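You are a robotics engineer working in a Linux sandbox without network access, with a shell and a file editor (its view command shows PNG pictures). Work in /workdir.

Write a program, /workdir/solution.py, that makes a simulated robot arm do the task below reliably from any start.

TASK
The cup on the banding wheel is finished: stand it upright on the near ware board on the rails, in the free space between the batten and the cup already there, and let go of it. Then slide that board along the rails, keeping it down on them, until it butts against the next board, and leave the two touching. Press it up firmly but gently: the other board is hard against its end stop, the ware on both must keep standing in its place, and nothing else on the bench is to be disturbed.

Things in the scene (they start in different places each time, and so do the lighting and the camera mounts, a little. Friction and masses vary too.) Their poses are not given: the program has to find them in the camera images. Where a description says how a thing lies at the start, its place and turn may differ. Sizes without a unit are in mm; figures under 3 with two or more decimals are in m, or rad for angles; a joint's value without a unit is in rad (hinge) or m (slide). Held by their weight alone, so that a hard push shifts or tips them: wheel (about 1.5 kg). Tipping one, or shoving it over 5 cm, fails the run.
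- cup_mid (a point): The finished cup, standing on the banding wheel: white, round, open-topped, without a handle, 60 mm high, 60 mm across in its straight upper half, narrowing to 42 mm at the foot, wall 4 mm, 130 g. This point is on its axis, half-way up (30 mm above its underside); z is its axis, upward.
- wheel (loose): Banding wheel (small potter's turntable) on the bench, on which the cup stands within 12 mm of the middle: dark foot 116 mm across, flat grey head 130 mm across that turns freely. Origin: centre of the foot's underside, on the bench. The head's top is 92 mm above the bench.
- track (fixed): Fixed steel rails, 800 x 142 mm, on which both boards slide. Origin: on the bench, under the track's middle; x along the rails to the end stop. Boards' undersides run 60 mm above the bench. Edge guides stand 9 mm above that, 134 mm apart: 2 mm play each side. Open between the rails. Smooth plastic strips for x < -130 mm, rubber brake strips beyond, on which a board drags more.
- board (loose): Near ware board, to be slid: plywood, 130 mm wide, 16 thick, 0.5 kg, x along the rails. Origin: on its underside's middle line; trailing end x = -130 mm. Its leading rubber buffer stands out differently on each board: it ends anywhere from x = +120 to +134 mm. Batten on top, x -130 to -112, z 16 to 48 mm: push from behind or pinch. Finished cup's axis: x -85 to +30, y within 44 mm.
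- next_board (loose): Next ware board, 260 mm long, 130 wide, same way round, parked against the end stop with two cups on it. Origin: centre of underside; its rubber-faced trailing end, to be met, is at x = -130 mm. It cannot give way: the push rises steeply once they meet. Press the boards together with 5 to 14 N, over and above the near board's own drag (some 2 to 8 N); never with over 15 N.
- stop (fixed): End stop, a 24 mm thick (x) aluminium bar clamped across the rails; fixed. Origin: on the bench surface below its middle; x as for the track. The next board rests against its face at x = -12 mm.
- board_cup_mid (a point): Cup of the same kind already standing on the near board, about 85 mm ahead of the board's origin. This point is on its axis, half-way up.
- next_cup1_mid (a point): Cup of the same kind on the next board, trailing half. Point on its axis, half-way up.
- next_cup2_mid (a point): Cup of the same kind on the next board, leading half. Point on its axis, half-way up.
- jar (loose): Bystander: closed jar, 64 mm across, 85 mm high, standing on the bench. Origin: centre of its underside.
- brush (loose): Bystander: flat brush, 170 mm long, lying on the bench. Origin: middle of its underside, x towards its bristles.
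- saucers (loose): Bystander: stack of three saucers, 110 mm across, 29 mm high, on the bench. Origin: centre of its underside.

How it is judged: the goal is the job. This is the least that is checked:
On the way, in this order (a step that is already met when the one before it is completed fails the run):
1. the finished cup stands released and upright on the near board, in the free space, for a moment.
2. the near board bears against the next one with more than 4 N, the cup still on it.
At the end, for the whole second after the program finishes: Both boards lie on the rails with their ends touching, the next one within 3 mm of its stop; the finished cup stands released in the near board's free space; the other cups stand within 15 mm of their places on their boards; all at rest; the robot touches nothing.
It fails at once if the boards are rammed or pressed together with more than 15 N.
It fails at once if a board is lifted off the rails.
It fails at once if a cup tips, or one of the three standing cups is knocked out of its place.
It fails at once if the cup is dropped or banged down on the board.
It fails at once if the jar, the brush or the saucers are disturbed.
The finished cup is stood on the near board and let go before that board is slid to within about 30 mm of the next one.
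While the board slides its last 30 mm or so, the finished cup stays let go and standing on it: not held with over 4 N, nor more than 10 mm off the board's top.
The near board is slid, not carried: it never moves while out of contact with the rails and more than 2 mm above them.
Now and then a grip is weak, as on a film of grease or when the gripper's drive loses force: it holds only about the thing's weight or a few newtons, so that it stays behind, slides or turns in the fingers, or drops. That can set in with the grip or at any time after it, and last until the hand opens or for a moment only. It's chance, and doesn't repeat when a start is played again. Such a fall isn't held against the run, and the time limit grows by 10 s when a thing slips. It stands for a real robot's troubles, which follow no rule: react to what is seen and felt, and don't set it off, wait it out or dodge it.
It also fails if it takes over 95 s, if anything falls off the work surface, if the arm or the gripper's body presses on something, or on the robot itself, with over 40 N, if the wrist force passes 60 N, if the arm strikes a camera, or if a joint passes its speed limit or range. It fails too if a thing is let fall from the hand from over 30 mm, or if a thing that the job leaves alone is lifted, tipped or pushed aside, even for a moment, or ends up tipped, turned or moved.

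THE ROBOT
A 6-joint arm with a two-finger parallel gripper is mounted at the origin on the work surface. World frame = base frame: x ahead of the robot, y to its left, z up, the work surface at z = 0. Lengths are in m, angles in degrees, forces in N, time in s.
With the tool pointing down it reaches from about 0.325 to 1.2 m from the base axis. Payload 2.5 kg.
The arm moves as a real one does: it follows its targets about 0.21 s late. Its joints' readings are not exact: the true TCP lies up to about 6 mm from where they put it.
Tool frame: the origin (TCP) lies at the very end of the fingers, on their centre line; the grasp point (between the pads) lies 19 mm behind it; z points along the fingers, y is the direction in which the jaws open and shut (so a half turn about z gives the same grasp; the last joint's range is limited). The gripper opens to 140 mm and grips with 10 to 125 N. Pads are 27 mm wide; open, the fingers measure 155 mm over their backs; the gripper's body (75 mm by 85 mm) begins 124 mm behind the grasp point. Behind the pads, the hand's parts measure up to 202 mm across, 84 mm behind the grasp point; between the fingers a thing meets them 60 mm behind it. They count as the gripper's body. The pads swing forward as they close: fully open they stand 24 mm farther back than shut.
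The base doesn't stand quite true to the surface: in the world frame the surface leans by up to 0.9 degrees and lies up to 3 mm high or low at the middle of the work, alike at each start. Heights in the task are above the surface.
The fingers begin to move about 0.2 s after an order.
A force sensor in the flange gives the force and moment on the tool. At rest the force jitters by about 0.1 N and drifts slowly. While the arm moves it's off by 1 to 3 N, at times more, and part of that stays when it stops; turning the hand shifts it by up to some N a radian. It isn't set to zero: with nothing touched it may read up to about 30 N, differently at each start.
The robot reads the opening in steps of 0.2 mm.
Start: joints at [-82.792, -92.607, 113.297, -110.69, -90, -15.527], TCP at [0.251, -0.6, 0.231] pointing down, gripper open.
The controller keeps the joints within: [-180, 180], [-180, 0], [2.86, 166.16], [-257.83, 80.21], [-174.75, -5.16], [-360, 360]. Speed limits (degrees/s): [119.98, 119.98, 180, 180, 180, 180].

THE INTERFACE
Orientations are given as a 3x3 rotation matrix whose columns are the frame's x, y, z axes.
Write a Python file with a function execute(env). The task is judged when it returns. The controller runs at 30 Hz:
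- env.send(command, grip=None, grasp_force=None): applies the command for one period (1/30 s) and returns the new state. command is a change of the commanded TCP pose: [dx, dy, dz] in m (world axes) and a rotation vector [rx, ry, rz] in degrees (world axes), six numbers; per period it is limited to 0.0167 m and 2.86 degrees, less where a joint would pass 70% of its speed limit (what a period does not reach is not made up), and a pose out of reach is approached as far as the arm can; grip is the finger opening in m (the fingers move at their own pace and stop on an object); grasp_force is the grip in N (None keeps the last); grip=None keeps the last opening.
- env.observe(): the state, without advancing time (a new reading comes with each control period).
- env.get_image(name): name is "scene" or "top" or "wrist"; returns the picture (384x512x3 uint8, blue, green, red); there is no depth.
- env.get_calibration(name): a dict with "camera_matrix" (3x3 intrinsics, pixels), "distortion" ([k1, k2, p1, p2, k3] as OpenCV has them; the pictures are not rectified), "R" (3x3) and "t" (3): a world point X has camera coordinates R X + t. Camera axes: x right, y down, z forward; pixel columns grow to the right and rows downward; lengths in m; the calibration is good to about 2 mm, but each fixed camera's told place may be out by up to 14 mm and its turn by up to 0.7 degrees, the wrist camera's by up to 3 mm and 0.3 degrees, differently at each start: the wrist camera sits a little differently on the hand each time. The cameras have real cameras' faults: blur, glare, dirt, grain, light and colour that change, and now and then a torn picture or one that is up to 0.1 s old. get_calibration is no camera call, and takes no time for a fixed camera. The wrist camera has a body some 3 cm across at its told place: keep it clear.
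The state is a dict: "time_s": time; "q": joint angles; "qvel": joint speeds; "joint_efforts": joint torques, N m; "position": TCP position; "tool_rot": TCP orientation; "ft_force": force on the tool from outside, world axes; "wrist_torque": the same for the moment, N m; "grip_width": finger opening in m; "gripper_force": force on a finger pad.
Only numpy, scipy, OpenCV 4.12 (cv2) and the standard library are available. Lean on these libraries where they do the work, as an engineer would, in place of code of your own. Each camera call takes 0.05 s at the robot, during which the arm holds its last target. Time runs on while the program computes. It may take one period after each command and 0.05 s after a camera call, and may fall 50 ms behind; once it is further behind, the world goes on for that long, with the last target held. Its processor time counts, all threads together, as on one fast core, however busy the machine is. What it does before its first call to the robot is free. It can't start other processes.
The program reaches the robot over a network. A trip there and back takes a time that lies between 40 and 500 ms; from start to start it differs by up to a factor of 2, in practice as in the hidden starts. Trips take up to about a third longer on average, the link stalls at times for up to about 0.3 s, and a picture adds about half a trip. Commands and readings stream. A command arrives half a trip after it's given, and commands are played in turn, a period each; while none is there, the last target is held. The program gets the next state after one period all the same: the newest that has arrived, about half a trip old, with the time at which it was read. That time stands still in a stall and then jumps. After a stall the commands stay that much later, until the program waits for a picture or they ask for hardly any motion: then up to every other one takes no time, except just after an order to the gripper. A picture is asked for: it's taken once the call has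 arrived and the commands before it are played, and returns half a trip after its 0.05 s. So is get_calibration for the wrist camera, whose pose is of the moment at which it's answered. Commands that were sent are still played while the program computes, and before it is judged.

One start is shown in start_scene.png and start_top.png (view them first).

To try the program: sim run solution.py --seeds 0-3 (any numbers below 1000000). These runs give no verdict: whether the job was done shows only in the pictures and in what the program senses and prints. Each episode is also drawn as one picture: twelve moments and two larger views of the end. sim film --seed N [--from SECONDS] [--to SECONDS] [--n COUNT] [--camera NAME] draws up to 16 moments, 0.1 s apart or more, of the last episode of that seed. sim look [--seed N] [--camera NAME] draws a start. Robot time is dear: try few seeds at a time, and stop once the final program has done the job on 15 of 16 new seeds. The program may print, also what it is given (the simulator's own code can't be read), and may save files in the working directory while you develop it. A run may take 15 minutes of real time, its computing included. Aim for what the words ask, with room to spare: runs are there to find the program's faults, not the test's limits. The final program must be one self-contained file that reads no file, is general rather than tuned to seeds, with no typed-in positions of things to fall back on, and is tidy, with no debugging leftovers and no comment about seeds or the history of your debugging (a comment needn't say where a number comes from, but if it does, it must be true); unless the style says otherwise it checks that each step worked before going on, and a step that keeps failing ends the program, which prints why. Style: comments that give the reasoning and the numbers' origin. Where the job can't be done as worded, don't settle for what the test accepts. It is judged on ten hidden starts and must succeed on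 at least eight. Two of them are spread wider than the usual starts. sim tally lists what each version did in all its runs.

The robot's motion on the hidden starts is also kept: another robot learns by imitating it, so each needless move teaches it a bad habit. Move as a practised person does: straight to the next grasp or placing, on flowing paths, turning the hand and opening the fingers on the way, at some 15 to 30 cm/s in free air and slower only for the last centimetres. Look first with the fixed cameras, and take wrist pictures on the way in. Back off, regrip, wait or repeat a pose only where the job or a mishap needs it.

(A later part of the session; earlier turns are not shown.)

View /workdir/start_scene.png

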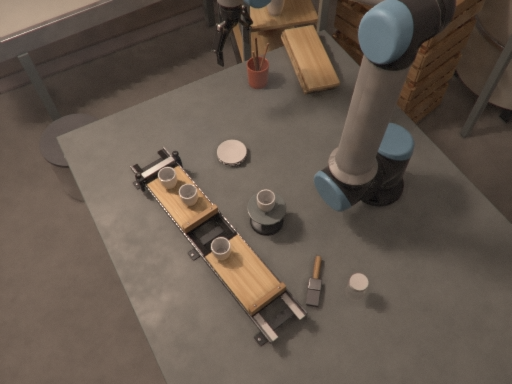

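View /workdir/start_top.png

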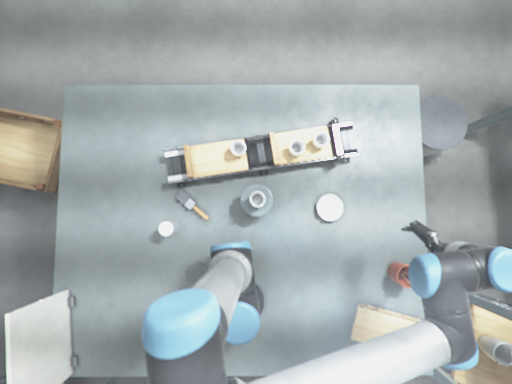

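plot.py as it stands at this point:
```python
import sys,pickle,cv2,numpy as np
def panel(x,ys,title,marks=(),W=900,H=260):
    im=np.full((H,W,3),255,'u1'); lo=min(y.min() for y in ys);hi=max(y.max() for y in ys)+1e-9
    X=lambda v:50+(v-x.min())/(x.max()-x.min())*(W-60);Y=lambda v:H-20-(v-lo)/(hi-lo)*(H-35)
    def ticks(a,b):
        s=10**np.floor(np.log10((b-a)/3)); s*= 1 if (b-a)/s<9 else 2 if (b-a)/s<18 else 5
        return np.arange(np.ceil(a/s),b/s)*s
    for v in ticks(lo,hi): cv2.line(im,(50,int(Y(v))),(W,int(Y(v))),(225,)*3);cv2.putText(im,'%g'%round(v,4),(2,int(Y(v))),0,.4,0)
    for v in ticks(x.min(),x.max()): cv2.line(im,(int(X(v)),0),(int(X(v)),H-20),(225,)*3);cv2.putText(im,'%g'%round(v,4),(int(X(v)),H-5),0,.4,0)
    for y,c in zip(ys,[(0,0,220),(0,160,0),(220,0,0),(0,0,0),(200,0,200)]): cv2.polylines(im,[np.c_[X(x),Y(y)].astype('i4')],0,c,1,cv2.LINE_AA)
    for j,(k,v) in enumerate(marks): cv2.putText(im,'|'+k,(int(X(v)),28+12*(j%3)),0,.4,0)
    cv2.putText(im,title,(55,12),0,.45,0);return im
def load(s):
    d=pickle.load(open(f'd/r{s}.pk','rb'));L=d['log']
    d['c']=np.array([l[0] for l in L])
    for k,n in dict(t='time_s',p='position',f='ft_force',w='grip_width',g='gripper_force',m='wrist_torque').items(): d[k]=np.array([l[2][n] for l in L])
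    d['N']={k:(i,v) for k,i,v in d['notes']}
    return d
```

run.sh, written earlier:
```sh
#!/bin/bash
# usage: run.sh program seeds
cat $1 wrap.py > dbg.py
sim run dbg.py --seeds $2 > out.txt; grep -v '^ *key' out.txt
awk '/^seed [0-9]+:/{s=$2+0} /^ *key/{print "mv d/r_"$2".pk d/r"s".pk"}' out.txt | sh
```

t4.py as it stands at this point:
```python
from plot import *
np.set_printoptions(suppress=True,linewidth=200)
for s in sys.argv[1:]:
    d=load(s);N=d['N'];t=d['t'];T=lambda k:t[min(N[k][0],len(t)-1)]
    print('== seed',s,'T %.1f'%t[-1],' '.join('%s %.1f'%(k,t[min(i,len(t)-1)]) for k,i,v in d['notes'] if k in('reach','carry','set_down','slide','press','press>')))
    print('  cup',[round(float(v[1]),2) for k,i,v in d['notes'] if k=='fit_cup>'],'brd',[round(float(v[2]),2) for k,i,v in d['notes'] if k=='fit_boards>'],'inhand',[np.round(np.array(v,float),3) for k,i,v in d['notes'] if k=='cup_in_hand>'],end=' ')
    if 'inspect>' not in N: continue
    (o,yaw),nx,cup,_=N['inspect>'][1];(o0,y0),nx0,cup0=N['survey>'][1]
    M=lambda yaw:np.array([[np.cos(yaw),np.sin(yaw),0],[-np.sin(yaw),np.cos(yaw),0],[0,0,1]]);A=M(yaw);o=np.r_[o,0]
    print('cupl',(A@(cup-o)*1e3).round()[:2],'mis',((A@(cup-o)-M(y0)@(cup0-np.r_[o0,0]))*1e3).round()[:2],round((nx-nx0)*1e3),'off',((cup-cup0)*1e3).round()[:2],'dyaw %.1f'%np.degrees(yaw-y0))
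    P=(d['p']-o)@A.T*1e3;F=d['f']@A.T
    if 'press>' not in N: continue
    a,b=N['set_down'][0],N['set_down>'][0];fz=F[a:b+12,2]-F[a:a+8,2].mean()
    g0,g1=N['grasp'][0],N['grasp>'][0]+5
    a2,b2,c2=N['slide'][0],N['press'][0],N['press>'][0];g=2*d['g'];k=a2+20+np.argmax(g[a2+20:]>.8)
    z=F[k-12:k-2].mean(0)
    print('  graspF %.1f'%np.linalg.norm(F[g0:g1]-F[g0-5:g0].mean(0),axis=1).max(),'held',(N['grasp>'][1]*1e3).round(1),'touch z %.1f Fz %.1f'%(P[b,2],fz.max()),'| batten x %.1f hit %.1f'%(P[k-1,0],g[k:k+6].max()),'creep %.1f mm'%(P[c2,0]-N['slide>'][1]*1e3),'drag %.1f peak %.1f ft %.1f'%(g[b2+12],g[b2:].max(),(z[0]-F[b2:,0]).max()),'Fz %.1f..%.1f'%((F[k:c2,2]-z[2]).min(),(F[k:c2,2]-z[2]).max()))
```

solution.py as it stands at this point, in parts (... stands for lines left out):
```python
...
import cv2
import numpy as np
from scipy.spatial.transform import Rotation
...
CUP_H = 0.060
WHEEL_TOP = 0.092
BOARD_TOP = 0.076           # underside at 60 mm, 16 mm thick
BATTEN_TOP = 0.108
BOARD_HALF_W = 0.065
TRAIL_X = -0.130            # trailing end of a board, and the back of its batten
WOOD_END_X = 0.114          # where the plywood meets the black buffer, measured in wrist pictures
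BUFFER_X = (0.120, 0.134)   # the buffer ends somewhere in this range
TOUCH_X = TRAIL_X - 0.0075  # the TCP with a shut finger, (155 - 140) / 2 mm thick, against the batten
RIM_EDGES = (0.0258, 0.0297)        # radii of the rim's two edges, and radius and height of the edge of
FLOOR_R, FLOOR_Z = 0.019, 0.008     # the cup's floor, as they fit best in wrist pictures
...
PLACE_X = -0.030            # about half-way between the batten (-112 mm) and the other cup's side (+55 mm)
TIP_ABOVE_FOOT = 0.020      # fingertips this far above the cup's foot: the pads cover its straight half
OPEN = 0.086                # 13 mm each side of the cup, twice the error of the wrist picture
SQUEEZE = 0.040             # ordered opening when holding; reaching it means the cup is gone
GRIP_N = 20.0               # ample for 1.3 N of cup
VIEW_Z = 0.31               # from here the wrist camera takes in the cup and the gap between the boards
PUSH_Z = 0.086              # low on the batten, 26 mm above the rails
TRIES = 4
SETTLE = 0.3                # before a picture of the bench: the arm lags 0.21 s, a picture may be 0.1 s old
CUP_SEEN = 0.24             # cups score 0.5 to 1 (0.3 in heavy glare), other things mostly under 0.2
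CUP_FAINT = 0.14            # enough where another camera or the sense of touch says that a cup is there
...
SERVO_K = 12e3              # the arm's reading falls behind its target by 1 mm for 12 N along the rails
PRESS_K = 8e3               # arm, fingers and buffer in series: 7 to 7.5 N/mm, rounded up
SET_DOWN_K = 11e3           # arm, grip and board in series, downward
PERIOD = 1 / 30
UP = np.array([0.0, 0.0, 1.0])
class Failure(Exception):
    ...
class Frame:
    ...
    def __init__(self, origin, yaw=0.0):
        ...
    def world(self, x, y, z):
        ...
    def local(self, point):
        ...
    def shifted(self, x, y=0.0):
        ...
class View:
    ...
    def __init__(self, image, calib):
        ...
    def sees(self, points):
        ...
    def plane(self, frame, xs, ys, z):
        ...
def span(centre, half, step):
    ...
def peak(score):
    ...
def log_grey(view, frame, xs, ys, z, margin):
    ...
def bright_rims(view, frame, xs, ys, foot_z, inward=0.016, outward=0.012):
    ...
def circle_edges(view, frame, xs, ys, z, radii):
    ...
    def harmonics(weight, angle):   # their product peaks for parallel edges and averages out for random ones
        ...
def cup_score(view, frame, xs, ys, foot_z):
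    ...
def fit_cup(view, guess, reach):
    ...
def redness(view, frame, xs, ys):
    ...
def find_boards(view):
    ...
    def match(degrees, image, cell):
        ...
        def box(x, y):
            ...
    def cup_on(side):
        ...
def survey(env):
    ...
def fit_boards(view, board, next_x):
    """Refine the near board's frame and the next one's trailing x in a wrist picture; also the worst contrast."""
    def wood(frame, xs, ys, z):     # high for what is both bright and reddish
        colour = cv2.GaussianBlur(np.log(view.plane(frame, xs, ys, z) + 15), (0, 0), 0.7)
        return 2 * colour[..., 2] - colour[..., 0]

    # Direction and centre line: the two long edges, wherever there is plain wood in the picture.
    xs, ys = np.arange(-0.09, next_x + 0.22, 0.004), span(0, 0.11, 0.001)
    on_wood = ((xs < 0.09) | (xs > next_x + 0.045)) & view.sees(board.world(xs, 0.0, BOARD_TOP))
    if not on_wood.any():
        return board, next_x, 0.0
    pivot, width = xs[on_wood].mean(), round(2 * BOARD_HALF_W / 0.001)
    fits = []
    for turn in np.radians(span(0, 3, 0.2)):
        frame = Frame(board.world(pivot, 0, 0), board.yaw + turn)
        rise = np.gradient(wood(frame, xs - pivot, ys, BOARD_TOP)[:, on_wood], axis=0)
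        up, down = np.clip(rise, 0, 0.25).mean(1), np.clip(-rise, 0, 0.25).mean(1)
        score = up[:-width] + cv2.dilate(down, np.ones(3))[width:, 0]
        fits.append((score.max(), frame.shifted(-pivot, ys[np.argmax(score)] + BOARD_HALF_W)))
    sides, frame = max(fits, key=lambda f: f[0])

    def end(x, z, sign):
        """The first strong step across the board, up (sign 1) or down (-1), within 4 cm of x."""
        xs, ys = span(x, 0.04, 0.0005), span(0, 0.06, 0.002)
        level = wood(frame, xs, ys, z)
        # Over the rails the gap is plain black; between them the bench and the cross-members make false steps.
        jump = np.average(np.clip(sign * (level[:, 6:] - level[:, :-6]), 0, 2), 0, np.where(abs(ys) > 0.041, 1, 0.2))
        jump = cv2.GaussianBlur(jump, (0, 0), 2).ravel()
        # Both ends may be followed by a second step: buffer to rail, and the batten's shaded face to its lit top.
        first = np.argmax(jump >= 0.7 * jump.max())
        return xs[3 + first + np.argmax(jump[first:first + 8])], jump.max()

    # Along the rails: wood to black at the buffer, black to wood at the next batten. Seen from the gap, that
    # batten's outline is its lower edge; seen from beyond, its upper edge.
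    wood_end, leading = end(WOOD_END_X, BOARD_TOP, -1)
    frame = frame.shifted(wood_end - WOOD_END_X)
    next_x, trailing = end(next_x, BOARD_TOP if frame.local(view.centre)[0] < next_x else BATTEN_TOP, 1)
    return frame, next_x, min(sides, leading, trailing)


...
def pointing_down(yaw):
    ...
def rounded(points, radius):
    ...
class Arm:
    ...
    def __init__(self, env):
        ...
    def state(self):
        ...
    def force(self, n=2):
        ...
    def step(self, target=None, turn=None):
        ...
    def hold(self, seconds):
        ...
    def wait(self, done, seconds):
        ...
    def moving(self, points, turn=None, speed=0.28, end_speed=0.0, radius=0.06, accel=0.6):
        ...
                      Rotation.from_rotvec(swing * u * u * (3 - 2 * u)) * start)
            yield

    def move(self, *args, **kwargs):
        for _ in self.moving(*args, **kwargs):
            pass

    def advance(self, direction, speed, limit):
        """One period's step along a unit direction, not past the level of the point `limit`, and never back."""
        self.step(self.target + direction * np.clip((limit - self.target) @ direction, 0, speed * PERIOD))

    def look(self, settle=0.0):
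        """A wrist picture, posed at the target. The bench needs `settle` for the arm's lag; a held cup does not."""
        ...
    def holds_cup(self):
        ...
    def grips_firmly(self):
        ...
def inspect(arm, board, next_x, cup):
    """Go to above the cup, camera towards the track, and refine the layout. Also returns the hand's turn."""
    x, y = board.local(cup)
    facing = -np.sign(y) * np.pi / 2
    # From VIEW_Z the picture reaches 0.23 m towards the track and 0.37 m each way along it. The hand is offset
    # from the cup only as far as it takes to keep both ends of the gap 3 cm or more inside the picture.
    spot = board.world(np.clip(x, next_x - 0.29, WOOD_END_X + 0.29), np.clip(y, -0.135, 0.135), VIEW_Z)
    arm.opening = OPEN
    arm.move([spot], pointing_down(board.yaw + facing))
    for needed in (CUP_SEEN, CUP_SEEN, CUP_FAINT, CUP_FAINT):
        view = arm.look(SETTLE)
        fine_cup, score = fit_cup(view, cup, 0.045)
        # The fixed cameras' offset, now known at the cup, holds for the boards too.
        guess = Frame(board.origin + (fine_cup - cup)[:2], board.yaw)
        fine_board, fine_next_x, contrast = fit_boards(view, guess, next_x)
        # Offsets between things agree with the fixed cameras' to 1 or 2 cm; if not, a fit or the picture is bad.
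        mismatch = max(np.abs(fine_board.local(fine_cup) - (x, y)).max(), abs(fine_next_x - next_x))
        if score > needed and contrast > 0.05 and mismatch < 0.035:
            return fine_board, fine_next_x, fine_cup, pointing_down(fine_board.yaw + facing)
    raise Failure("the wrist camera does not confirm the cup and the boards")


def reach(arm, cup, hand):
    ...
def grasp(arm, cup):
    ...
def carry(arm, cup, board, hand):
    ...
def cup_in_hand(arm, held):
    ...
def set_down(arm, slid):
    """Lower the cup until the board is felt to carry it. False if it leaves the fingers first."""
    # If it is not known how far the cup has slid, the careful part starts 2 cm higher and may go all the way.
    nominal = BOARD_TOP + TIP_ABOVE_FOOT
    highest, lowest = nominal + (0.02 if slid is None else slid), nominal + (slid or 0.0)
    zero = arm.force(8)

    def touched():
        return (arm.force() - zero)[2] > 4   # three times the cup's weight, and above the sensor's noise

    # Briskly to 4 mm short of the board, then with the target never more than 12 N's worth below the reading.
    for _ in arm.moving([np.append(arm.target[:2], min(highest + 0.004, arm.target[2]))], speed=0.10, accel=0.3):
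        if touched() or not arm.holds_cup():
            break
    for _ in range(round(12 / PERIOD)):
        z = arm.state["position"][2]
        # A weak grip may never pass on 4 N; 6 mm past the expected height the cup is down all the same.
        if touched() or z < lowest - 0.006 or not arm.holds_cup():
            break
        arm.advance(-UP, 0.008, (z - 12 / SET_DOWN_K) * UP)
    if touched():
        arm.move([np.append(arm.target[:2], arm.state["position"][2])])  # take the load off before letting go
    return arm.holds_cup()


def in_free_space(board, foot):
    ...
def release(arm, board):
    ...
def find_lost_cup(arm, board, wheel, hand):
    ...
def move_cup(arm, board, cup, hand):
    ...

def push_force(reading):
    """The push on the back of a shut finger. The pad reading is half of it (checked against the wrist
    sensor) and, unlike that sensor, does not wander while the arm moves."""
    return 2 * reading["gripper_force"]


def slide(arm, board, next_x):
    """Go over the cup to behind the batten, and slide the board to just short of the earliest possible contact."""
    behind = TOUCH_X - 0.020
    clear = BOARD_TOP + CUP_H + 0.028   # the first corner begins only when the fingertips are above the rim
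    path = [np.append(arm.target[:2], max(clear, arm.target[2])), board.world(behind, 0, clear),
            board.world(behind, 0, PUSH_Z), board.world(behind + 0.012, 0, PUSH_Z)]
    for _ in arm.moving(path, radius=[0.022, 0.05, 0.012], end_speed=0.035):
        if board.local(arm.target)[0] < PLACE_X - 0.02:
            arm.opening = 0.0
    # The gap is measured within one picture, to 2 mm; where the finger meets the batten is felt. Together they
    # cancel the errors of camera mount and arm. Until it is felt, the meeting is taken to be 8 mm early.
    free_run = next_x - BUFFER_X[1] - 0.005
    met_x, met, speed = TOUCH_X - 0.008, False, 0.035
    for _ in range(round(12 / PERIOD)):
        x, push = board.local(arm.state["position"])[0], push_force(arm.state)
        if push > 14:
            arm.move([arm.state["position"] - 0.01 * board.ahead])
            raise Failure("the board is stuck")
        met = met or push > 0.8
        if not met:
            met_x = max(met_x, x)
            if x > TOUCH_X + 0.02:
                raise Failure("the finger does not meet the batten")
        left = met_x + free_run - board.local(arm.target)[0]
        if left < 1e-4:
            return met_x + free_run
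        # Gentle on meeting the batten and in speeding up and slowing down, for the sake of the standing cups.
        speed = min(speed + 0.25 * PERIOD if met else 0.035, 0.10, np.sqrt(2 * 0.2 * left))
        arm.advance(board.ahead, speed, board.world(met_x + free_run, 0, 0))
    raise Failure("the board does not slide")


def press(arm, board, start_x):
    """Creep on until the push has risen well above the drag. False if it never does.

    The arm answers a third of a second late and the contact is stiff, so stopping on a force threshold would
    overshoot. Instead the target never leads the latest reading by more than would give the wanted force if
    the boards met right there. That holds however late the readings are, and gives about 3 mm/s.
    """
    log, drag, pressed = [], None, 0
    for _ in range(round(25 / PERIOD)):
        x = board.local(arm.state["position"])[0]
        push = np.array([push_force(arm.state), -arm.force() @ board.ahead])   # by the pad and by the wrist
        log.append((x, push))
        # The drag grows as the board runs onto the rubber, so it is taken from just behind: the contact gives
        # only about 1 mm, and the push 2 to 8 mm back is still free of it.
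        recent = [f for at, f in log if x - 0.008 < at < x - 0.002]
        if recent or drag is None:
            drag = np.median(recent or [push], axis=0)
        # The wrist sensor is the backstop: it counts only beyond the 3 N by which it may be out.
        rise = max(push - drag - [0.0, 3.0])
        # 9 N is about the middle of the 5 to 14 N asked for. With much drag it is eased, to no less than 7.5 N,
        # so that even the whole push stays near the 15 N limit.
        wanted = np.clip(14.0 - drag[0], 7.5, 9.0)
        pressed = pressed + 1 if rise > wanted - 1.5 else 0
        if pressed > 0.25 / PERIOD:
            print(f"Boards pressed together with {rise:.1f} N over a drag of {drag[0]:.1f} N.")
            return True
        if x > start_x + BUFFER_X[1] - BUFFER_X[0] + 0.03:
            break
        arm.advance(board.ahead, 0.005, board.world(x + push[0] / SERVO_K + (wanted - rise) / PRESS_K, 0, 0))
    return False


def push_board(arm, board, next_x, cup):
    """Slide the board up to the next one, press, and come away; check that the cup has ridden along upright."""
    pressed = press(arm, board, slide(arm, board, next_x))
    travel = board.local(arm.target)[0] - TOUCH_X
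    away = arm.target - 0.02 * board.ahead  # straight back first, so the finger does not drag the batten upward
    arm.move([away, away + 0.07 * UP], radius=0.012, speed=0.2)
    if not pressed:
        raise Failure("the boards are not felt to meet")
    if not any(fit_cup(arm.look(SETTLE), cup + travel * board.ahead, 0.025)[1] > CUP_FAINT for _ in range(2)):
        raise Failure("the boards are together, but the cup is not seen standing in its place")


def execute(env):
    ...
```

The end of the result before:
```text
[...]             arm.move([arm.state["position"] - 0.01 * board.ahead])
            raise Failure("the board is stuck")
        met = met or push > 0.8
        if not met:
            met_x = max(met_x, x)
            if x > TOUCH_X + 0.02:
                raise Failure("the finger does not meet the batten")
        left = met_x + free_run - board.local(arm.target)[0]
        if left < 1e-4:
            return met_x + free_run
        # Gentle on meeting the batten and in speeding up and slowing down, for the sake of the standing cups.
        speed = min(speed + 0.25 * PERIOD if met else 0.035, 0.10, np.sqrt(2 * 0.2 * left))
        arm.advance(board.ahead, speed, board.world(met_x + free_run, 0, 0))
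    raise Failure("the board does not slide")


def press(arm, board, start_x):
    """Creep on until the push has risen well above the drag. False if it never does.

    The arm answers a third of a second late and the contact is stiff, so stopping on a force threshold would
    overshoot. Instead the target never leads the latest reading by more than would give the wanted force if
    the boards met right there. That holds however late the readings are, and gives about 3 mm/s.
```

```bash
cd /workdir; cat > t11.py <<'E'
from plot import *
for s in sys.argv[1:]:
    d=load(s);N=d['N'];(o,yaw),nx,cup,_=N['inspect>'][1]
    A=np.array([[np.cos(yaw),np.sin(yaw),0],[-np.sin(yaw),np.cos(yaw),0],[0,0,1]]);P=(d['p']-np.r_[o,0])@A.T*1e3;F=d['f']@A.T
    if 'slide' not in N: continue
    a=N['grasp>'][0];k=a+np.argmax(P[a:,2]>P[a,2]+38);l1=np.linalg.norm(P[k,:2]-P[a,:2])
    a=N['slide'][0];k=a+np.argmax(P[a:,0]<P[a,0]-10);z2=P[k,2];k2=k+5+np.argmax(P[k+5:,2]<112);k3=k2+np.argmax(P[k2:,2]<90)
    a,b=N['set_down'][0],N['set_down>'][0];z=F[a-8:a,2].mean();f=np.convolve(F[:,2]-z,[.5,.5],'same');e=a+np.argmax(P[a:,2]<P[b,2]+1.0)
    r=N['reach'][0];r2=N['reach>'][0];kk=r+np.argmax(P[r:,2]<160)
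    fits=[v[0] for k_,i,v in d['notes'] if k_=='fit_cup>'];tr=P[N['press>'][0],0]-P[N['slide'][0]+20+np.argmax(d['g'][N['slide'][0]+20:]>.4),0]
    print(s,'lateral at 38mm lift %.1f'%l1,'| z at 10mm back %.0f'%z2,'x at z112 %.0f z90 %.0f'%(P[k2,0],P[k3,0]),'| air Fz %.1f..%.1f'%(f[a:e].min(),f[a:e].max()),'| reach lateral at z160 %.1f'%np.linalg.norm(d['p'][kk,:2]*1e3-cup[:2]*1e3),'| cup placed',(A@(fits[-2]-np.r_[o,0])*1e3).round()[:2],'moved',(A@(fits[-1]-fits[-2])*1e3-[tr,0,0]).round()[:2])
E
python3 t11.py $(seq 100 107); python3 t11.py $(seq 6 15) 2>&1 | cut -d'|' -f3
```

```text
100 lateral at 38mm lift 2.3 | z at 10mm back 159 x at z112 -156 z90 -149 | air Fz -1.6..1.1 | reach lateral at z160 0.7 | cup placed [-31.  -0.] moved [ 1. -1.]
101 lateral at 38mm lift 2.9 | z at 10mm back 159 x at z112 -156 z90 -149 | air Fz -1.2..1.0 | reach lateral at z160 1.3 | cup placed [-30.  -0.] moved [2. 2.]
102 lateral at 38mm lift 1.4 | z at 10mm back 158 x at z112 -156 z90 -150 | air Fz -0.9..1.1 | reach lateral at z160 1.2 | cup placed [-31.   0.] moved [ 0. -1.]
103 lateral at 38mm lift 2.7 | z at 10mm back 158 x at z112 -156 z90 -149 | air Fz -1.2..0.6 | reach lateral at z160 1.2 | cup placed [-29.  -1.] moved [-0.  1.]
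104 lateral at 38mm lift 2.7 | z at 10mm back 158 x at z112 -156 z90 -149 | air Fz -1.1..0.4 | reach lateral at z160 1.6 | cup placed [-31.   0.] moved [ 2. -1.]
105 lateral at 38mm lift 2.9 | z at 10mm back 158 x at z112 -156 z90 -150 | air Fz 0.3..2.0 | reach lateral at z160 0.9 | cup placed [-28.  -0.] moved [3. 0.]
106 lateral at 38mm lift 3.6 | z at 10mm back 159 x at z112 -156 z90 -149 | air Fz -0.6..1.3 | reach lateral at z160 1.2 | cup placed [-30.  -2.] moved [1. 0.]
107 lateral at 38mm lift 2.3 | z at 10mm back 159 x at z112 -156 z90 -150 | air Fz -0.9..1.0 | reach lateral at z160 1.1 | cup placed [-30.  -2.] moved [ 1. -0.]
Traceback (most recent call last):
  File "/workdir/t11.py", line 9, in <module>
    r=N['reach'][0];r2=N['reach>'][0];kk=r+np.argmax(P[r:,2]<160)
      ~^^^^^^^^^
KeyError: 'reach'
```

```bash
cd /workdir; python3 - <<'E'
s=open('solution.py').read()
def R(a,b):
    global s
    assert s.count(a)==1,a
    s=s.replace(a,b)
R('''    def touched():
        return (arm.force() - zero)[2] > 4   # three times the cup's weight, and above the sensor's noise

    # Briskly to 4 mm short of the board, then with the target never more than 12 N's worth below the reading.
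''','''    def touched(threshold=4):   # three times the cup's weight, and above the sensor's noise
        return (arm.force() - zero)[2] > threshold

    # Briskly to 4 mm short of the board. Up here a false touch would drop the cup, so it must be a plain one.
''')
R('''        if touched() or not arm.holds_cup():
            break
    for _ in range(round(12''','''        if touched(7) or not arm.holds_cup():
            break
    else:
        zero = arm.force(8)
    # The rest with the target never more than 12 N's worth below the reading, however late that is.
    for _ in range(round(12''')
R("# Offsets between things agree with the fixed cameras' to 1 or 2 cm; if not, a fit or the picture is bad.","# Offsets between things agree with the fixed cameras' to 1 or 2 cm. Far more means a bad fit or picture.")
open('solution.py','w').write(s)
E
awk 'length>120{print FILENAME": "FNR}' solution.py
./run.sh solution.py 200-207 | grep -v -e drawn -e printed;  ./run.sh solution.py 208-215 | grep -v -e drawn -e printed; python3 t4.py $(seq 200 215) | grep -v ==; python3 t11.py $(seq 200 215)
```

```text
seed 200: ran (25.42 s, 0.49 s of it while the program computed)
  peaks (forces smoothed over 0.04 s; joint_speed as a share of its limit): {'wrist_N': 21.69, 'joint_speed': 0.3}
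    Boards pressed together with 7.6 N over a drag of 10.4 N.
    Done.
seed 201: ran (24.84 s, 0.43 s of it while the program computed)
  peaks (forces smoothed over 0.04 s; joint_speed as a share of its limit): {'wrist_N': 15.19, 'joint_speed': 0.33}
    Boards pressed together with 7.6 N over a drag of 6.7 N.
    Done.
seed 202: ran (26.04 s, 0.52 s of it while the program computed)
  peaks (forces smoothed over 0.04 s; joint_speed as a share of its limit): {'wrist_N': 15.7, 'joint_speed': 0.33}
    Boards pressed together with 9.3 N over a drag of 4.5 N.
    Done.
seed 203: ran (29.49 s, 1.3 s of it while the program computed)
  peaks (forces smoothed over 0.04 s; joint_speed as a share of its limit): {'wrist_N': 13.13, 'joint_speed': 0.3}
    The cup did not get to its place; looking for it.
    Boards pressed together with 8.7 N over a drag of 4.2 N.
    Done.
seed 204: ran (31.41 s, 0.41 s of it while the program computed)
  peaks (forces smoothed over 0.04 s; joint_speed as a share of its limit): {'wrist_N': 18.2, 'joint_speed': 0.32}
    The grip is weak; taking a new one.
    Boards pressed together with 7.2 N over a drag of 8.7 N.
    Done.
seed 205: ran (25.34 s, 0.42 s of it while the program computed)
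  peaks (forces smoothed over 0.04 s; joint_speed as a share of its limit): {'wrist_N': 14.02, 'joint_speed': 0.3}
    Boards pressed together with 8.9 N over a drag of 4.9 N.
    Done.
seed 206: ran (21.2 s, 0.47 s of it while the program computed)
  peaks (forces smoothed over 0.04 s; joint_speed as a share of its limit): {'wrist_N': 15.12, 'joint_speed': 0.31}
    Boards pressed together with 8.6 N over a drag of 5.6 N.
    Done.
seed 207: ran (29.9 s, 0.49 s of it while the program computed)
  peaks (forces smoothed over 0.04 s; joint_speed as a share of its limit): {'wrist_N': 14.33, 'joint_speed': 0.31}
    Boards pressed together with 7.3 N over a drag of 6.4 N.
    Done.
8 run
seed 208: ran (22.76 s, 0.68 s of it while the program computed)
  peaks (forces smoothed over 0.04 s; joint_speed as a share of its limit): {'wrist_N': 15.3, 'joint_speed': 0.33}
    Boards pressed together with 8.8 N over a drag of 5.7 N.
    Done.
seed 209: ran (28.51 s, 0.34 s of it while the program computed)
  peaks (forces smoothed over 0.04 s; joint_speed as a share of its limit): {'wrist_N': 14.63, 'joint_speed': 0.32}
    Boards pressed together with 8.3 N over a drag of 5.9 N.
    Done.
seed 210: ran (25.43 s, 0.51 s of it while the program computed)
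  peaks (forces smoothed over 0.04 s; joint_speed as a share of its limit): {'wrist_N': 14.4, 'joint_speed': 0.3}
    Boards pressed together with 9.0 N over a drag of 4.9 N.
    Done.
seed 211: ran (24.88 s, 0.47 s of it while the program computed)
  peaks (forces smoothed over 0.04 s; joint_speed as a share of its limit): {'wrist_N': 16.06, 'joint_speed': 0.32}
    Boards pressed together with 6.9 N over a drag of 7.1 N.
    Done.
seed 212: ran (22.78 s, 0.3 s of it while the program computed)
  peaks (forces smoothed over 0.04 s; joint_speed as a share of its limit): {'wrist_N': 15.83, 'joint_speed': 0.31}
    Boards pressed together with 8.8 N over a drag of 5.8 N.
    Done.
seed 213: ran (27.17 s, 0.43 s of it while the program computed)
  peaks (forces smoothed over 0.04 s; joint_speed as a share of its limit): {'wrist_N': 15.74, 'joint_speed': 0.31}
    Boards pressed together with 7.9 N over a drag of 6.5 N.
    Done.
seed 214: ran (27.54 s, 0.62 s of it while the program computed)
  peaks (forces smoothed over 0.04 s; joint_speed as a share of its limit): {'wrist_N': 17.41, 'joint_speed': 0.32}
    Boards pressed together with 9.2 N over a drag of 5.8 N.
    Stopped: the boards are together, but the cup is not seen standing in its place.
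seed 215: ran (24.11 s, 0.41 s of it while the program computed)
  peaks (forces smoothed over 0.04 s; joint_speed as a share of its limit): {'wrist_N': 15.78, 'joint_speed': 0.32}
    Boards pressed together with 8.3 N over a drag of 6.2 N.
    Done.
8 run
  cup [0.5, 0.41, 0.47, 0.27] brd [0.45] inhand [np.float64(0.0)] cupl [ 109. -204.] mis [ 1. -0.] -4 off [ 0. 14.] dyaw -0.2
  graspF 7.1 held [-1. -1. 20.] touch z 97.3 Fz 14.4 | batten x -130.9 hit 3.3 creep 14.3 mm drag 9.5 peak 18.4 ft 18.8 Fz -0.3..10.8
  cup [0.87, 0.43, 0.56, 0.53] brd [0.5] inhand [np.float64(0.0)] cupl [   5. -228.] mis [-10.   3.] -5 off [-2.  0.] dyaw 0.2
  graspF 5.5 held [-0. -0. 20.] touch z 97.7 Fz 12.3 | batten x -135.3 hit 3.6 creep 9.9 mm drag 6.3 peak 14.6 ft 14.4 Fz 0.0..5.1
  cup [0.74, 0.5, 0.48, 0.55] brd [0.47] inhand [np.float64(0.0)] cupl [ 172. -195.] mis [-5.  6.] -8 off [-4. 12.] dyaw 0.2
  graspF 6.0 held [-1.8 -2.2 20. ] touch z 96.7 Fz 13.7 | batten x -129.4 hit 2.5 creep 21.3 mm drag 4.0 peak 14.6 ft 14.6 Fz -0.6..5.7
  cup [0.96, 0.68, 1.0, 0.09, 0.37, 0.66, 0.62, 0.73] brd [0.47] inhand [np.float64(0.002)] cupl [ 402. -163.] mis [-4.  5.] -3 off [-6.  1.] dyaw 0.0
  graspF 4.6 held [-0. -0. 20.] touch z 95.6 Fz 12.4 | batten x -134.1 hit 3.2 creep 9.1 mm drag 4.0 peak 13.1 ft 12.7 Fz -0.7..3.2
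  cup [0.9, 0.49, 0.54, 0.75, 0.75] brd [0.45] inhand [np.float64(0.002)] cupl [ 301. -159.] mis [-5. -3.] -7 off [-8. 10.] dyaw 0.6
  graspF 1.7 held [-1. -1. 20.] touch z 96.1 Fz 13.4 | batten x -128.3 hit 3.2 creep 17.2 mm drag 7.6 peak 16.2 ft 15.9 Fz -0.5..6.9
  cup [0.87, 0.62, 0.83, 0.55] brd [0.4] inhand [np.float64(0.0)] cupl [ 315. -179.] mis [-6. -2.] -6 off [3. 7.] dyaw 0.0
  graspF 6.9 held [-2. -2. 20.] touch z 96.3 Fz 12.8 | batten x -128.0 hit 3.0 creep 16.2 mm drag 4.5 peak 13.9 ft 13.8 Fz -0.5..3.8
  cup [0.94, 0.44, 0.47, 0.57] brd [0.48] inhand [np.float64(0.0)] cupl [ -27. -193.] mis [-3. -4.] 1 off [1. 2.] dyaw 0.4
  graspF 6.6 held [ 0.1 -1.  20. ] touch z 97.7 Fz 12.5 | batten x -134.4 hit 4.3 creep 8.6 mm drag 5.4 peak 14.6 ft 14.5 Fz -1.6..4.8
  cup [0.57, 0.42, 0.52, 0.48] brd [0.21] inhand [np.float64(0.0)] cupl [  17. -120.] mis [-7.  3.] -6 off [14. 15.] dyaw 0.2
  graspF 3.4 held [-0.8 -2.1 20. ] touch z 89.9 Fz 4.6 | batten x -131.2 hit 4.2 creep 18.1 mm drag 5.5 peak 14.1 ft 14.1 Fz -1.1..3.0
  cup [0.96, 0.68, 0.72, 0.76] brd [0.49] inhand [np.float64(0.0)] cupl [ 148. -183.] mis [-2.  3.] -2 off [0. 2.] dyaw 0.2
  graspF 6.3 held [-0.1  1.  20. ] touch z 96.8 Fz 13.7 | batten x -136.8 hit 5.6 creep 7.7 mm drag 5.5 peak 14.8 ft 15.0 Fz 0.1..5.2
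  cup [0.79, 0.56, 0.77, 0.64] brd [0.43] inhand [np.float64(0.0)] cupl [ 131. -127.] mis [-1. -1.] -9 off [ 0. 10.] dyaw 0.6
  graspF 5.9 held [-1. -1. 20.] touch z 96.8 Fz 14.1 | batten x -131.2 hit 3.1 creep 20.1 mm drag 5.2 peak 14.5 ft 14.2 Fz -1.7..3.6
  cup [0.88, 0.51, 0.59, 0.73] brd [0.39] inhand [np.float64(0.0)] cupl [ 113. -152.] mis [-13.  -2.] 1 off [-5.  7.] dyaw 0.2
  graspF 6.5 held [-1.2  1.9 20. ] touch z 96.8 Fz 13.7 | batten x -134.7 hit 3.0 creep 17.3 mm drag 4.4 peak 14.2 ft 14.1 Fz -0.2..4.5
  cup [0.98, 0.74, 0.69, 0.66] brd [0.49] inhand [np.float64(0.002)] cupl [  42. -186.] mis [-9. -3.] -8 off [ 6. 18.] dyaw 0.0
  graspF 13.6 held [-0.9 -1.1 20. ] touch z 97.3 Fz 12.7 | batten x -131.8 hit 6.0 creep 16.0 mm drag 6.6 peak 15.0 ft 15.4 Fz -0.3..6.7
  cup [0.85, 0.65, 0.64, 0.48] brd [0.5] inhand [np.float64(0.0)] cupl [  53. -195.] mis [-7.  3.] -7 off [0. 3.] dyaw 1.0
  graspF 7.2 held [ 1.2 -1.9 20. ] touch z 97.3 Fz 13.7 | batten x -131.8 hit 3.5 creep 9.9 mm drag 5.5 peak 15.0 ft 14.7 Fz -0.5..5.4
  cup [0.47, 0.33, 0.41, 0.31] brd [0.23] inhand [np.float64(0.0)] cupl [  94. -140.] mis [-1. -2.] -2 off [-3.  2.] dyaw 0.0
  graspF 6.5 held [ 0. -0. 20.] touch z 96.8 Fz 14.6 | batten x -134.3 hit 3.6 creep 20.2 mm drag 5.8 peak 14.8 ft 15.4 Fz 0.1..6.3
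  cup [0.42, 0.32, 0.32, 0.13, 0.13] brd [0.06] inhand [np.float64(0.0)] cupl [  96. -138.] mis [-3.  3.] -9 off [0. 9.] dyaw 0.0
  graspF 5.3 held [ 0. -0. 20.] touch z 96.7 Fz 12.8 | batten x -136.8 hit 5.7 creep 25.1 mm drag 5.1 peak 15.3 ft 15.1 Fz -0.4..8.6
  cup [0.82, 0.49, 0.59, 0.72] brd [0.41] inhand [np.float64(0.0)] cupl [ 149. -190.] mis [-4. -1.] -8 off [-6. -8.] dyaw 0.4
  graspF 4.7 held [ 1.1 -0.9 20. ] touch z 96.8 Fz 14.3 | batten x -133.8 hit 5.9 creep 10.0 mm drag 5.7 peak 15.0 ft 15.5 Fz -0.9..6.5
200 lateral at 38mm lift 3.1 | z at 10mm back 159 x at z112 -156 z90 -150 | air Fz -0.9..0.7 | reach lateral at z160 1.7 | cup placed [-31.  -1.] moved [0. 1.]
201 lateral at 38mm lift 3.6 | z at 10mm back 158 x at z112 -156 z90 -149 | air Fz -0.9..1.2 | reach lateral at z160 1.9 | cup placed [-30.  -1.] moved [-1. -1.]
202 lateral at 38mm lift 2.9 | z at 10mm back 158 x at z112 -156 z90 -150 | air Fz -0.4..1.3 | reach lateral at z160 1.4 | cup placed [-32.  -2.] moved [ 1. -0.]
203 lateral at 38mm lift 2.0 | z at 10mm back 158 x at z112 -156 z90 -150 | air Fz -0.9..0.7 | reach lateral at z160 9.0 | cup placed [-30.   1.] moved [ 0. -2.]
204 lateral at 38mm lift 3.0 | z at 10mm back 158 x at z112 -156 z90 -149 | air Fz -0.8..0.7 | reach lateral at z160 1.0 | cup placed [-31.   0.] moved [-0. -2.]
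205 lateral at 38mm lift 2.8 | z at 10mm back 159 x at z112 -156 z90 -150 | air Fz -1.1..1.0 | reach lateral at z160 1.3 | cup placed [-32.  -2.] moved [ 3. -1.]
206 lateral at 38mm lift 2.8 | z at 10mm back 159 x at z112 -156 z90 -149 | air Fz -0.1..1.6 | reach lateral at z160 1.5 | cup placed [-31.   0.] moved [1. 0.]
207 lateral at 38mm lift 2.7 | z at 10mm back 158 x at z112 -154 z90 -152 | air Fz -1.1..3.7 | reach lateral at z160 0.4 | cup placed [-32.  -1.] moved [-0. -0.]
208 lateral at 38mm lift 2.6 | z at 10mm back 158 x at z112 -156 z90 -148 | air Fz -0.3..1.3 | reach lateral at z160 1.3 | cup placed [-29.  -0.] moved [ 2. -1.]
209 lateral at 38mm lift 3.1 | z at 10mm back 158 x at z112 -154 z90 -150 | air Fz -0.3..1.2 | reach lateral at z160 0.5 | cup placed [-31.  -1.] moved [ 2. -0.]
210 lateral at 38mm lift 2.8 | z at 10mm back 159 x at z112 -156 z90 -150 | air Fz -1.0..0.8 | reach lateral at z160 1.0 | cup placed [-28.  -1.] moved [1. 0.]
211 lateral at 38mm lift 2.7 | z at 10mm back 158 x at z112 -156 z90 -149 | air Fz -1.1..0.4 | reach lateral at z160 1.3 | cup placed [-31.  -1.] moved [ 1. -0.]
212 lateral at 38mm lift 3.3 | z at 10mm back 158 x at z112 -156 z90 -149 | air Fz -0.3..1.2 | reach lateral at z160 1.1 | cup placed [-32.   1.] moved [ 1. -0.]
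213 lateral at 38mm lift 3.4 | z at 10mm back 159 x at z112 -156 z90 -150 | air Fz -0.2..1.6 | reach lateral at z160 0.7 | cup placed [-30.   0.] moved [ 1. -1.]
214 lateral at 38mm lift 3.6 | z at 10mm back 159 x at z112 -157 z90 -150 | air Fz -0.7..1.0 | reach lateral at z160 0.7 | cup placed [105.   2.] moved [-133.   -3.]
215 lateral at 38mm lift 5.1 | z at 10mm back 159 x at z112 -157 z90 -150 | air Fz -0.8..0.9 | reach lateral at z160 1.6 | cup placed [-31.   1.] moved [-0. -0.]
```

```bash
cd /workdir; python3 - <<'E'
from plot import *
import glob
R=[]
for s in (200,214,204):
    d=load(s);N=d['N'];(o,yaw),nx,cup,_=N['inspect>'][1]
    A=np.array([[np.cos(yaw),np.sin(yaw),0],[-np.sin(yaw),np.cos(yaw),0],[0,0,1]]);F=d['f']@A.T
    a=N['slide'][0]+20;a+=np.argmax(d['g'][a:]>.4)-15;F-=F[a:a+10].mean(0);b=N['press>'][0]+20
    R.append(panel(d['t'][a:b],[-F[a:b,0],F[a:b,1],F[a:b,2],2*d['g'][a:b]],str(s),W=1536,H=220))
for s in (203,207):
    d=load(s);k=(d['t']>4)&(d['t']<17);R.append(panel(d['t'][k],[d['w'][k]*1e3,d['g'][k],d['p'][k,2]*300],str(s),W=1536,H=180))
d=load(214);R.append(np.hstack([d['views'][k][0] for k in (2,5,6)]))
cv2.imwrite('a.png',np.vstack(R))
E
ls pics | grep _214
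```

View /workdir/a.png

```text
film_70_214.png
```

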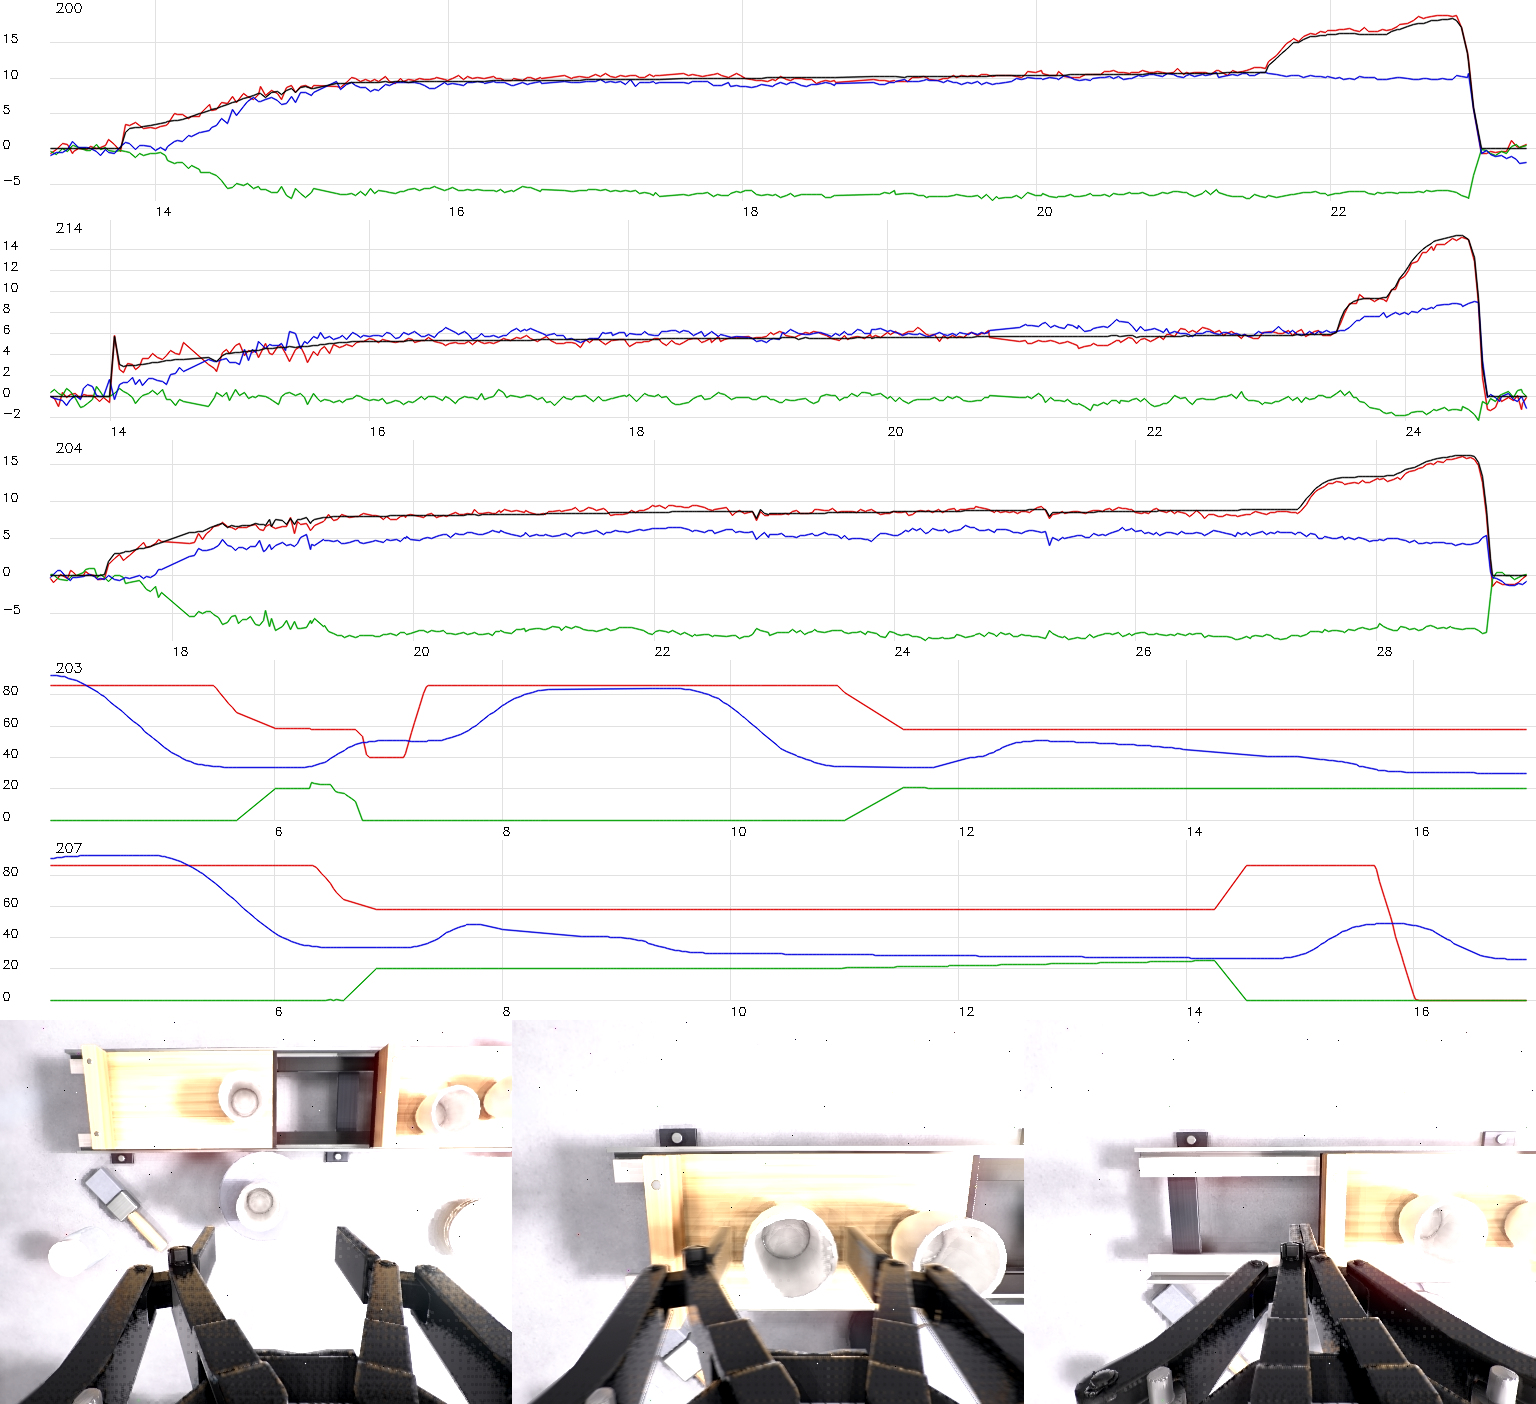

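```bash
cd /workdir; python3 - <<'E'
s=open('solution.py').read()
def R(a,b):
    global s
    assert s.count(a)==1,a
    s=s.replace(a,b)
R("def advance(self, direction, speed, limit):","def advance(self, direction, speed, limit, aside=0.0):")
R("self.step(self.target + direction * np.clip(","self.step(self.target + aside + direction * np.clip(")
R('''def slide(arm, board, next_x):
    """Go over the cup to behind the batten, and slide the board to just short of the earliest possible contact."""
    behind = TOUCH_X - 0.020
''','''def give_way(arm, board, zero):
    """This period's sideways and upward step to relieve the pushing finger.

    The finger sticks to the batten, so half a degree between its path and the rails is enough to wedge the
    board against a guide or the rails with up to 10 N. What exceeds the sensor's own 2 N or so is shed over
    half a second, which is slow enough for the arm's delay.
    """
    axes = np.array([np.cross(UP, board.ahead), UP])
    load = axes @ (arm.force() - zero)
    return (load - np.clip(load, -2, 2)) @ axes / SERVO_K * PERIOD / 0.5


def slide(arm, board, next_x):
    """Go over the cup to behind the batten, and slide the board to just short of the earliest possible contact.

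    Returns the TCP's x there, and the wrist sensor's reading from just before the finger met the batten.
    """
    behind = TOUCH_X - 0.026    # glare on the buffer can make the board seem up to 20 mm farther on than it is
''')
R("board.world(behind + 0.012, 0, PUSH_Z)]","board.world(behind + 0.016, 0, PUSH_Z)]")
R("radius=[0.022, 0.05, 0.012], end_speed=0.035","radius=[0.022, 0.05, 0.016], end_speed=0.035")
R("met_x, met, speed = TOUCH_X - 0.008, False, 0.035","met_x, met, speed, zero = TOUCH_X - 0.008, False, 0.035, arm.force(10)")
R("            met_x = max(met_x, x)\n","            met_x, zero = max(met_x, x), arm.force(10)\n")
R("            return met_x + free_run\n","            return met_x + free_run, zero\n")
R("board.world(met_x + free_run, 0, 0))","board.world(met_x + free_run, 0, 0), give_way(arm, board, zero))")
R("def press(arm, board, start_x):","def press(arm, board, start_x, zero):")
R('''        # The drag grows as the board runs onto the rubber, so it is taken from just behind: the contact gives
        # only about 1 mm, and the push 2 to 8 mm back is still free of it.
        recent = [f for at, f in log if x - 0.008 < at < x - 0.002]
''','''        # The drag changes along the way, so it is taken from just behind: the contact gives only about 1 mm, and
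        # the push 1.5 to 5 mm back is still free of it. The lower quartile errs towards pressing less.
        recent = [f for at, f in log if x - 0.005 < at < x - 0.0015]
''')
R("np.median(recent or [push], axis=0)","np.percentile(recent or [push], 25, axis=0)")
R("        arm.advance(board.ahead, 0.005, board.world(x + push[0] / SERVO_K + (wanted - rise) / PRESS_K, 0, 0))",
"""        limit = board.world(x + push[0] / SERVO_K + (wanted - rise) / PRESS_K, 0, 0)
        arm.advance(board.ahead, 0.005, limit, give_way(arm, board, zero))""")
R("press(arm, board, slide(arm, board, next_x))","press(arm, board, *slide(arm, board, next_x))")
R("range(round(25 / PERIOD))","range(round(30 / PERIOD))")
R("    sides, frame = max(fits, key=lambda f: f[0])","    frame = max(fits, key=lambda f: f[0])[1]")
R("min(sides, leading, trailing)","min(leading, trailing)")
R("also the worst contrast.","also the weaker end's step.")
R("contrast > 0.05","contrast > 0.1")
R("but the cup is not seen standing in its place","but the last picture does not confirm that the cup stands")
open('solution.py','w').write(s)
E
sed -i "s/N\['slide>'\]\[1\]\*1e3/N['slide>'][1][0]*1e3/; s/'Fz %.1f..%.1f'%/'Fy %.1f'%abs(F[k:c2,1]-z[1]).max(),'Fz %.1f..%.1f'%/" t4.py
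./run.sh solution.py 200,204,214 | grep -v -e drawn -e printed; python3 t4.py 200 204 214; cat > t12.py <<'E'
from plot import *
R=[]
for s in sys.argv[1:]:
    d=load(s);N=d['N'];(o,yaw),nx,cup,_=N['inspect>'][1]
    A=np.array([[np.cos(yaw),np.sin(yaw),0],[-np.sin(yaw),np.cos(yaw),0],[0,0,1]]);F=d['f']@A.T
    a=N['slide'][0]+20;a+=np.argmax(d['g'][a:]>.4)-15;F-=F[a:a+10].mean(0);b=N['press>'][0]+20
    R.append(panel(d['t'][a:b],[-F[a:b,0],F[a:b,1],F[a:b,2],2*d['g'][a:b]],str(s),W=760,H=190))
if len(R)%2:R.append(R[0]*0)
cv2.imwrite('a.png',np.vstack([np.hstack(R[i:i+2]) for i in range(0,len(R),2)]))
E
python3 t12.py 200 204 214
```

View /workdir/a.png

```text
seed 200: ran (24.29 s, 0.48 s of it while the program computed)
  peaks (forces smoothed over 0.04 s; joint_speed as a share of its limit): {'wrist_N': 13.86, 'joint_speed': 0.3}
    Boards pressed together with 9.1 N over a drag of 4.6 N.
    Done.
seed 204: ran (27.92 s, 0.41 s of it while the program computed)
  peaks (forces smoothed over 0.04 s; joint_speed as a share of its limit): {'wrist_N': 14.6, 'joint_speed': 0.32}
    Boards pressed together with 9.0 N over a drag of 5.2 N.
    Done.
seed 214: ran (27.38 s, 0.44 s of it while the program computed)
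  peaks (forces smoothed over 0.04 s; joint_speed as a share of its limit): {'wrist_N': 14.35, 'joint_speed': 0.32}
    Boards pressed together with 9.2 N over a drag of 4.7 N.
    Stopped: the boards are together, but the last picture does not confirm that the cup stands.
3 run
== seed 200 T 22.7 reach 4.0 carry 5.5 set_down 8.6 slide 11.2 press 15.2 press> 21.6
  cup [0.53, 0.42, 0.44, 0.29] brd [0.94] inhand [np.float64(0.0)] cupl [ 110. -205.] mis [ 2. -1.] -4 off [ 0. 14.] dyaw -0.2
  graspF 7.0 held [-1. -1. 20.] touch z 97.3 Fz 14.2 | batten x -130.8 hit 3.6 creep 14.6 mm drag 4.3 peak 13.9 ft 14.2 Fy 6.0 Fz -0.9..7.0
== seed 204 T 26.3 reach 4.1 carry 5.5 set_down 9.2 slide 13.1 press 17.2 press> 25.1
  cup [0.9, 0.52, 0.7, 0.69] brd [1.26] inhand [np.float64(0.002)] cupl [ 299. -159.] mis [-7. -3.] -7 off [-8. 12.] dyaw 0.6
  graspF 6.2 held [-2.  -1.1 20. ] touch z 96.3 Fz 14.0 | batten x -128.8 hit 4.3 creep 17.6 mm drag 5.8 peak 14.5 ft 15.1 Fy 7.2 Fz -2.7..5.5
== seed 214 T 25.8 reach 4.0 carry 5.4 set_down 8.4 slide 11.4 press 15.2 press> 24.2
  cup [0.5, 0.31, 0.32, 0.14, 0.13] brd [0.31] inhand [np.float64(0.0)] cupl [  96. -138.] mis [-3.  3.] -9 off [0. 9.] dyaw 0.0
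  graspF 5.2 held [ 0. -0. 20.] touch z 96.7 Fz 12.1 | batten x -136.4 hit 2.9 creep 24.8 mm drag 4.7 peak 14.2 ft 14.0 Fy 1.1 Fz -0.4..5.7
```

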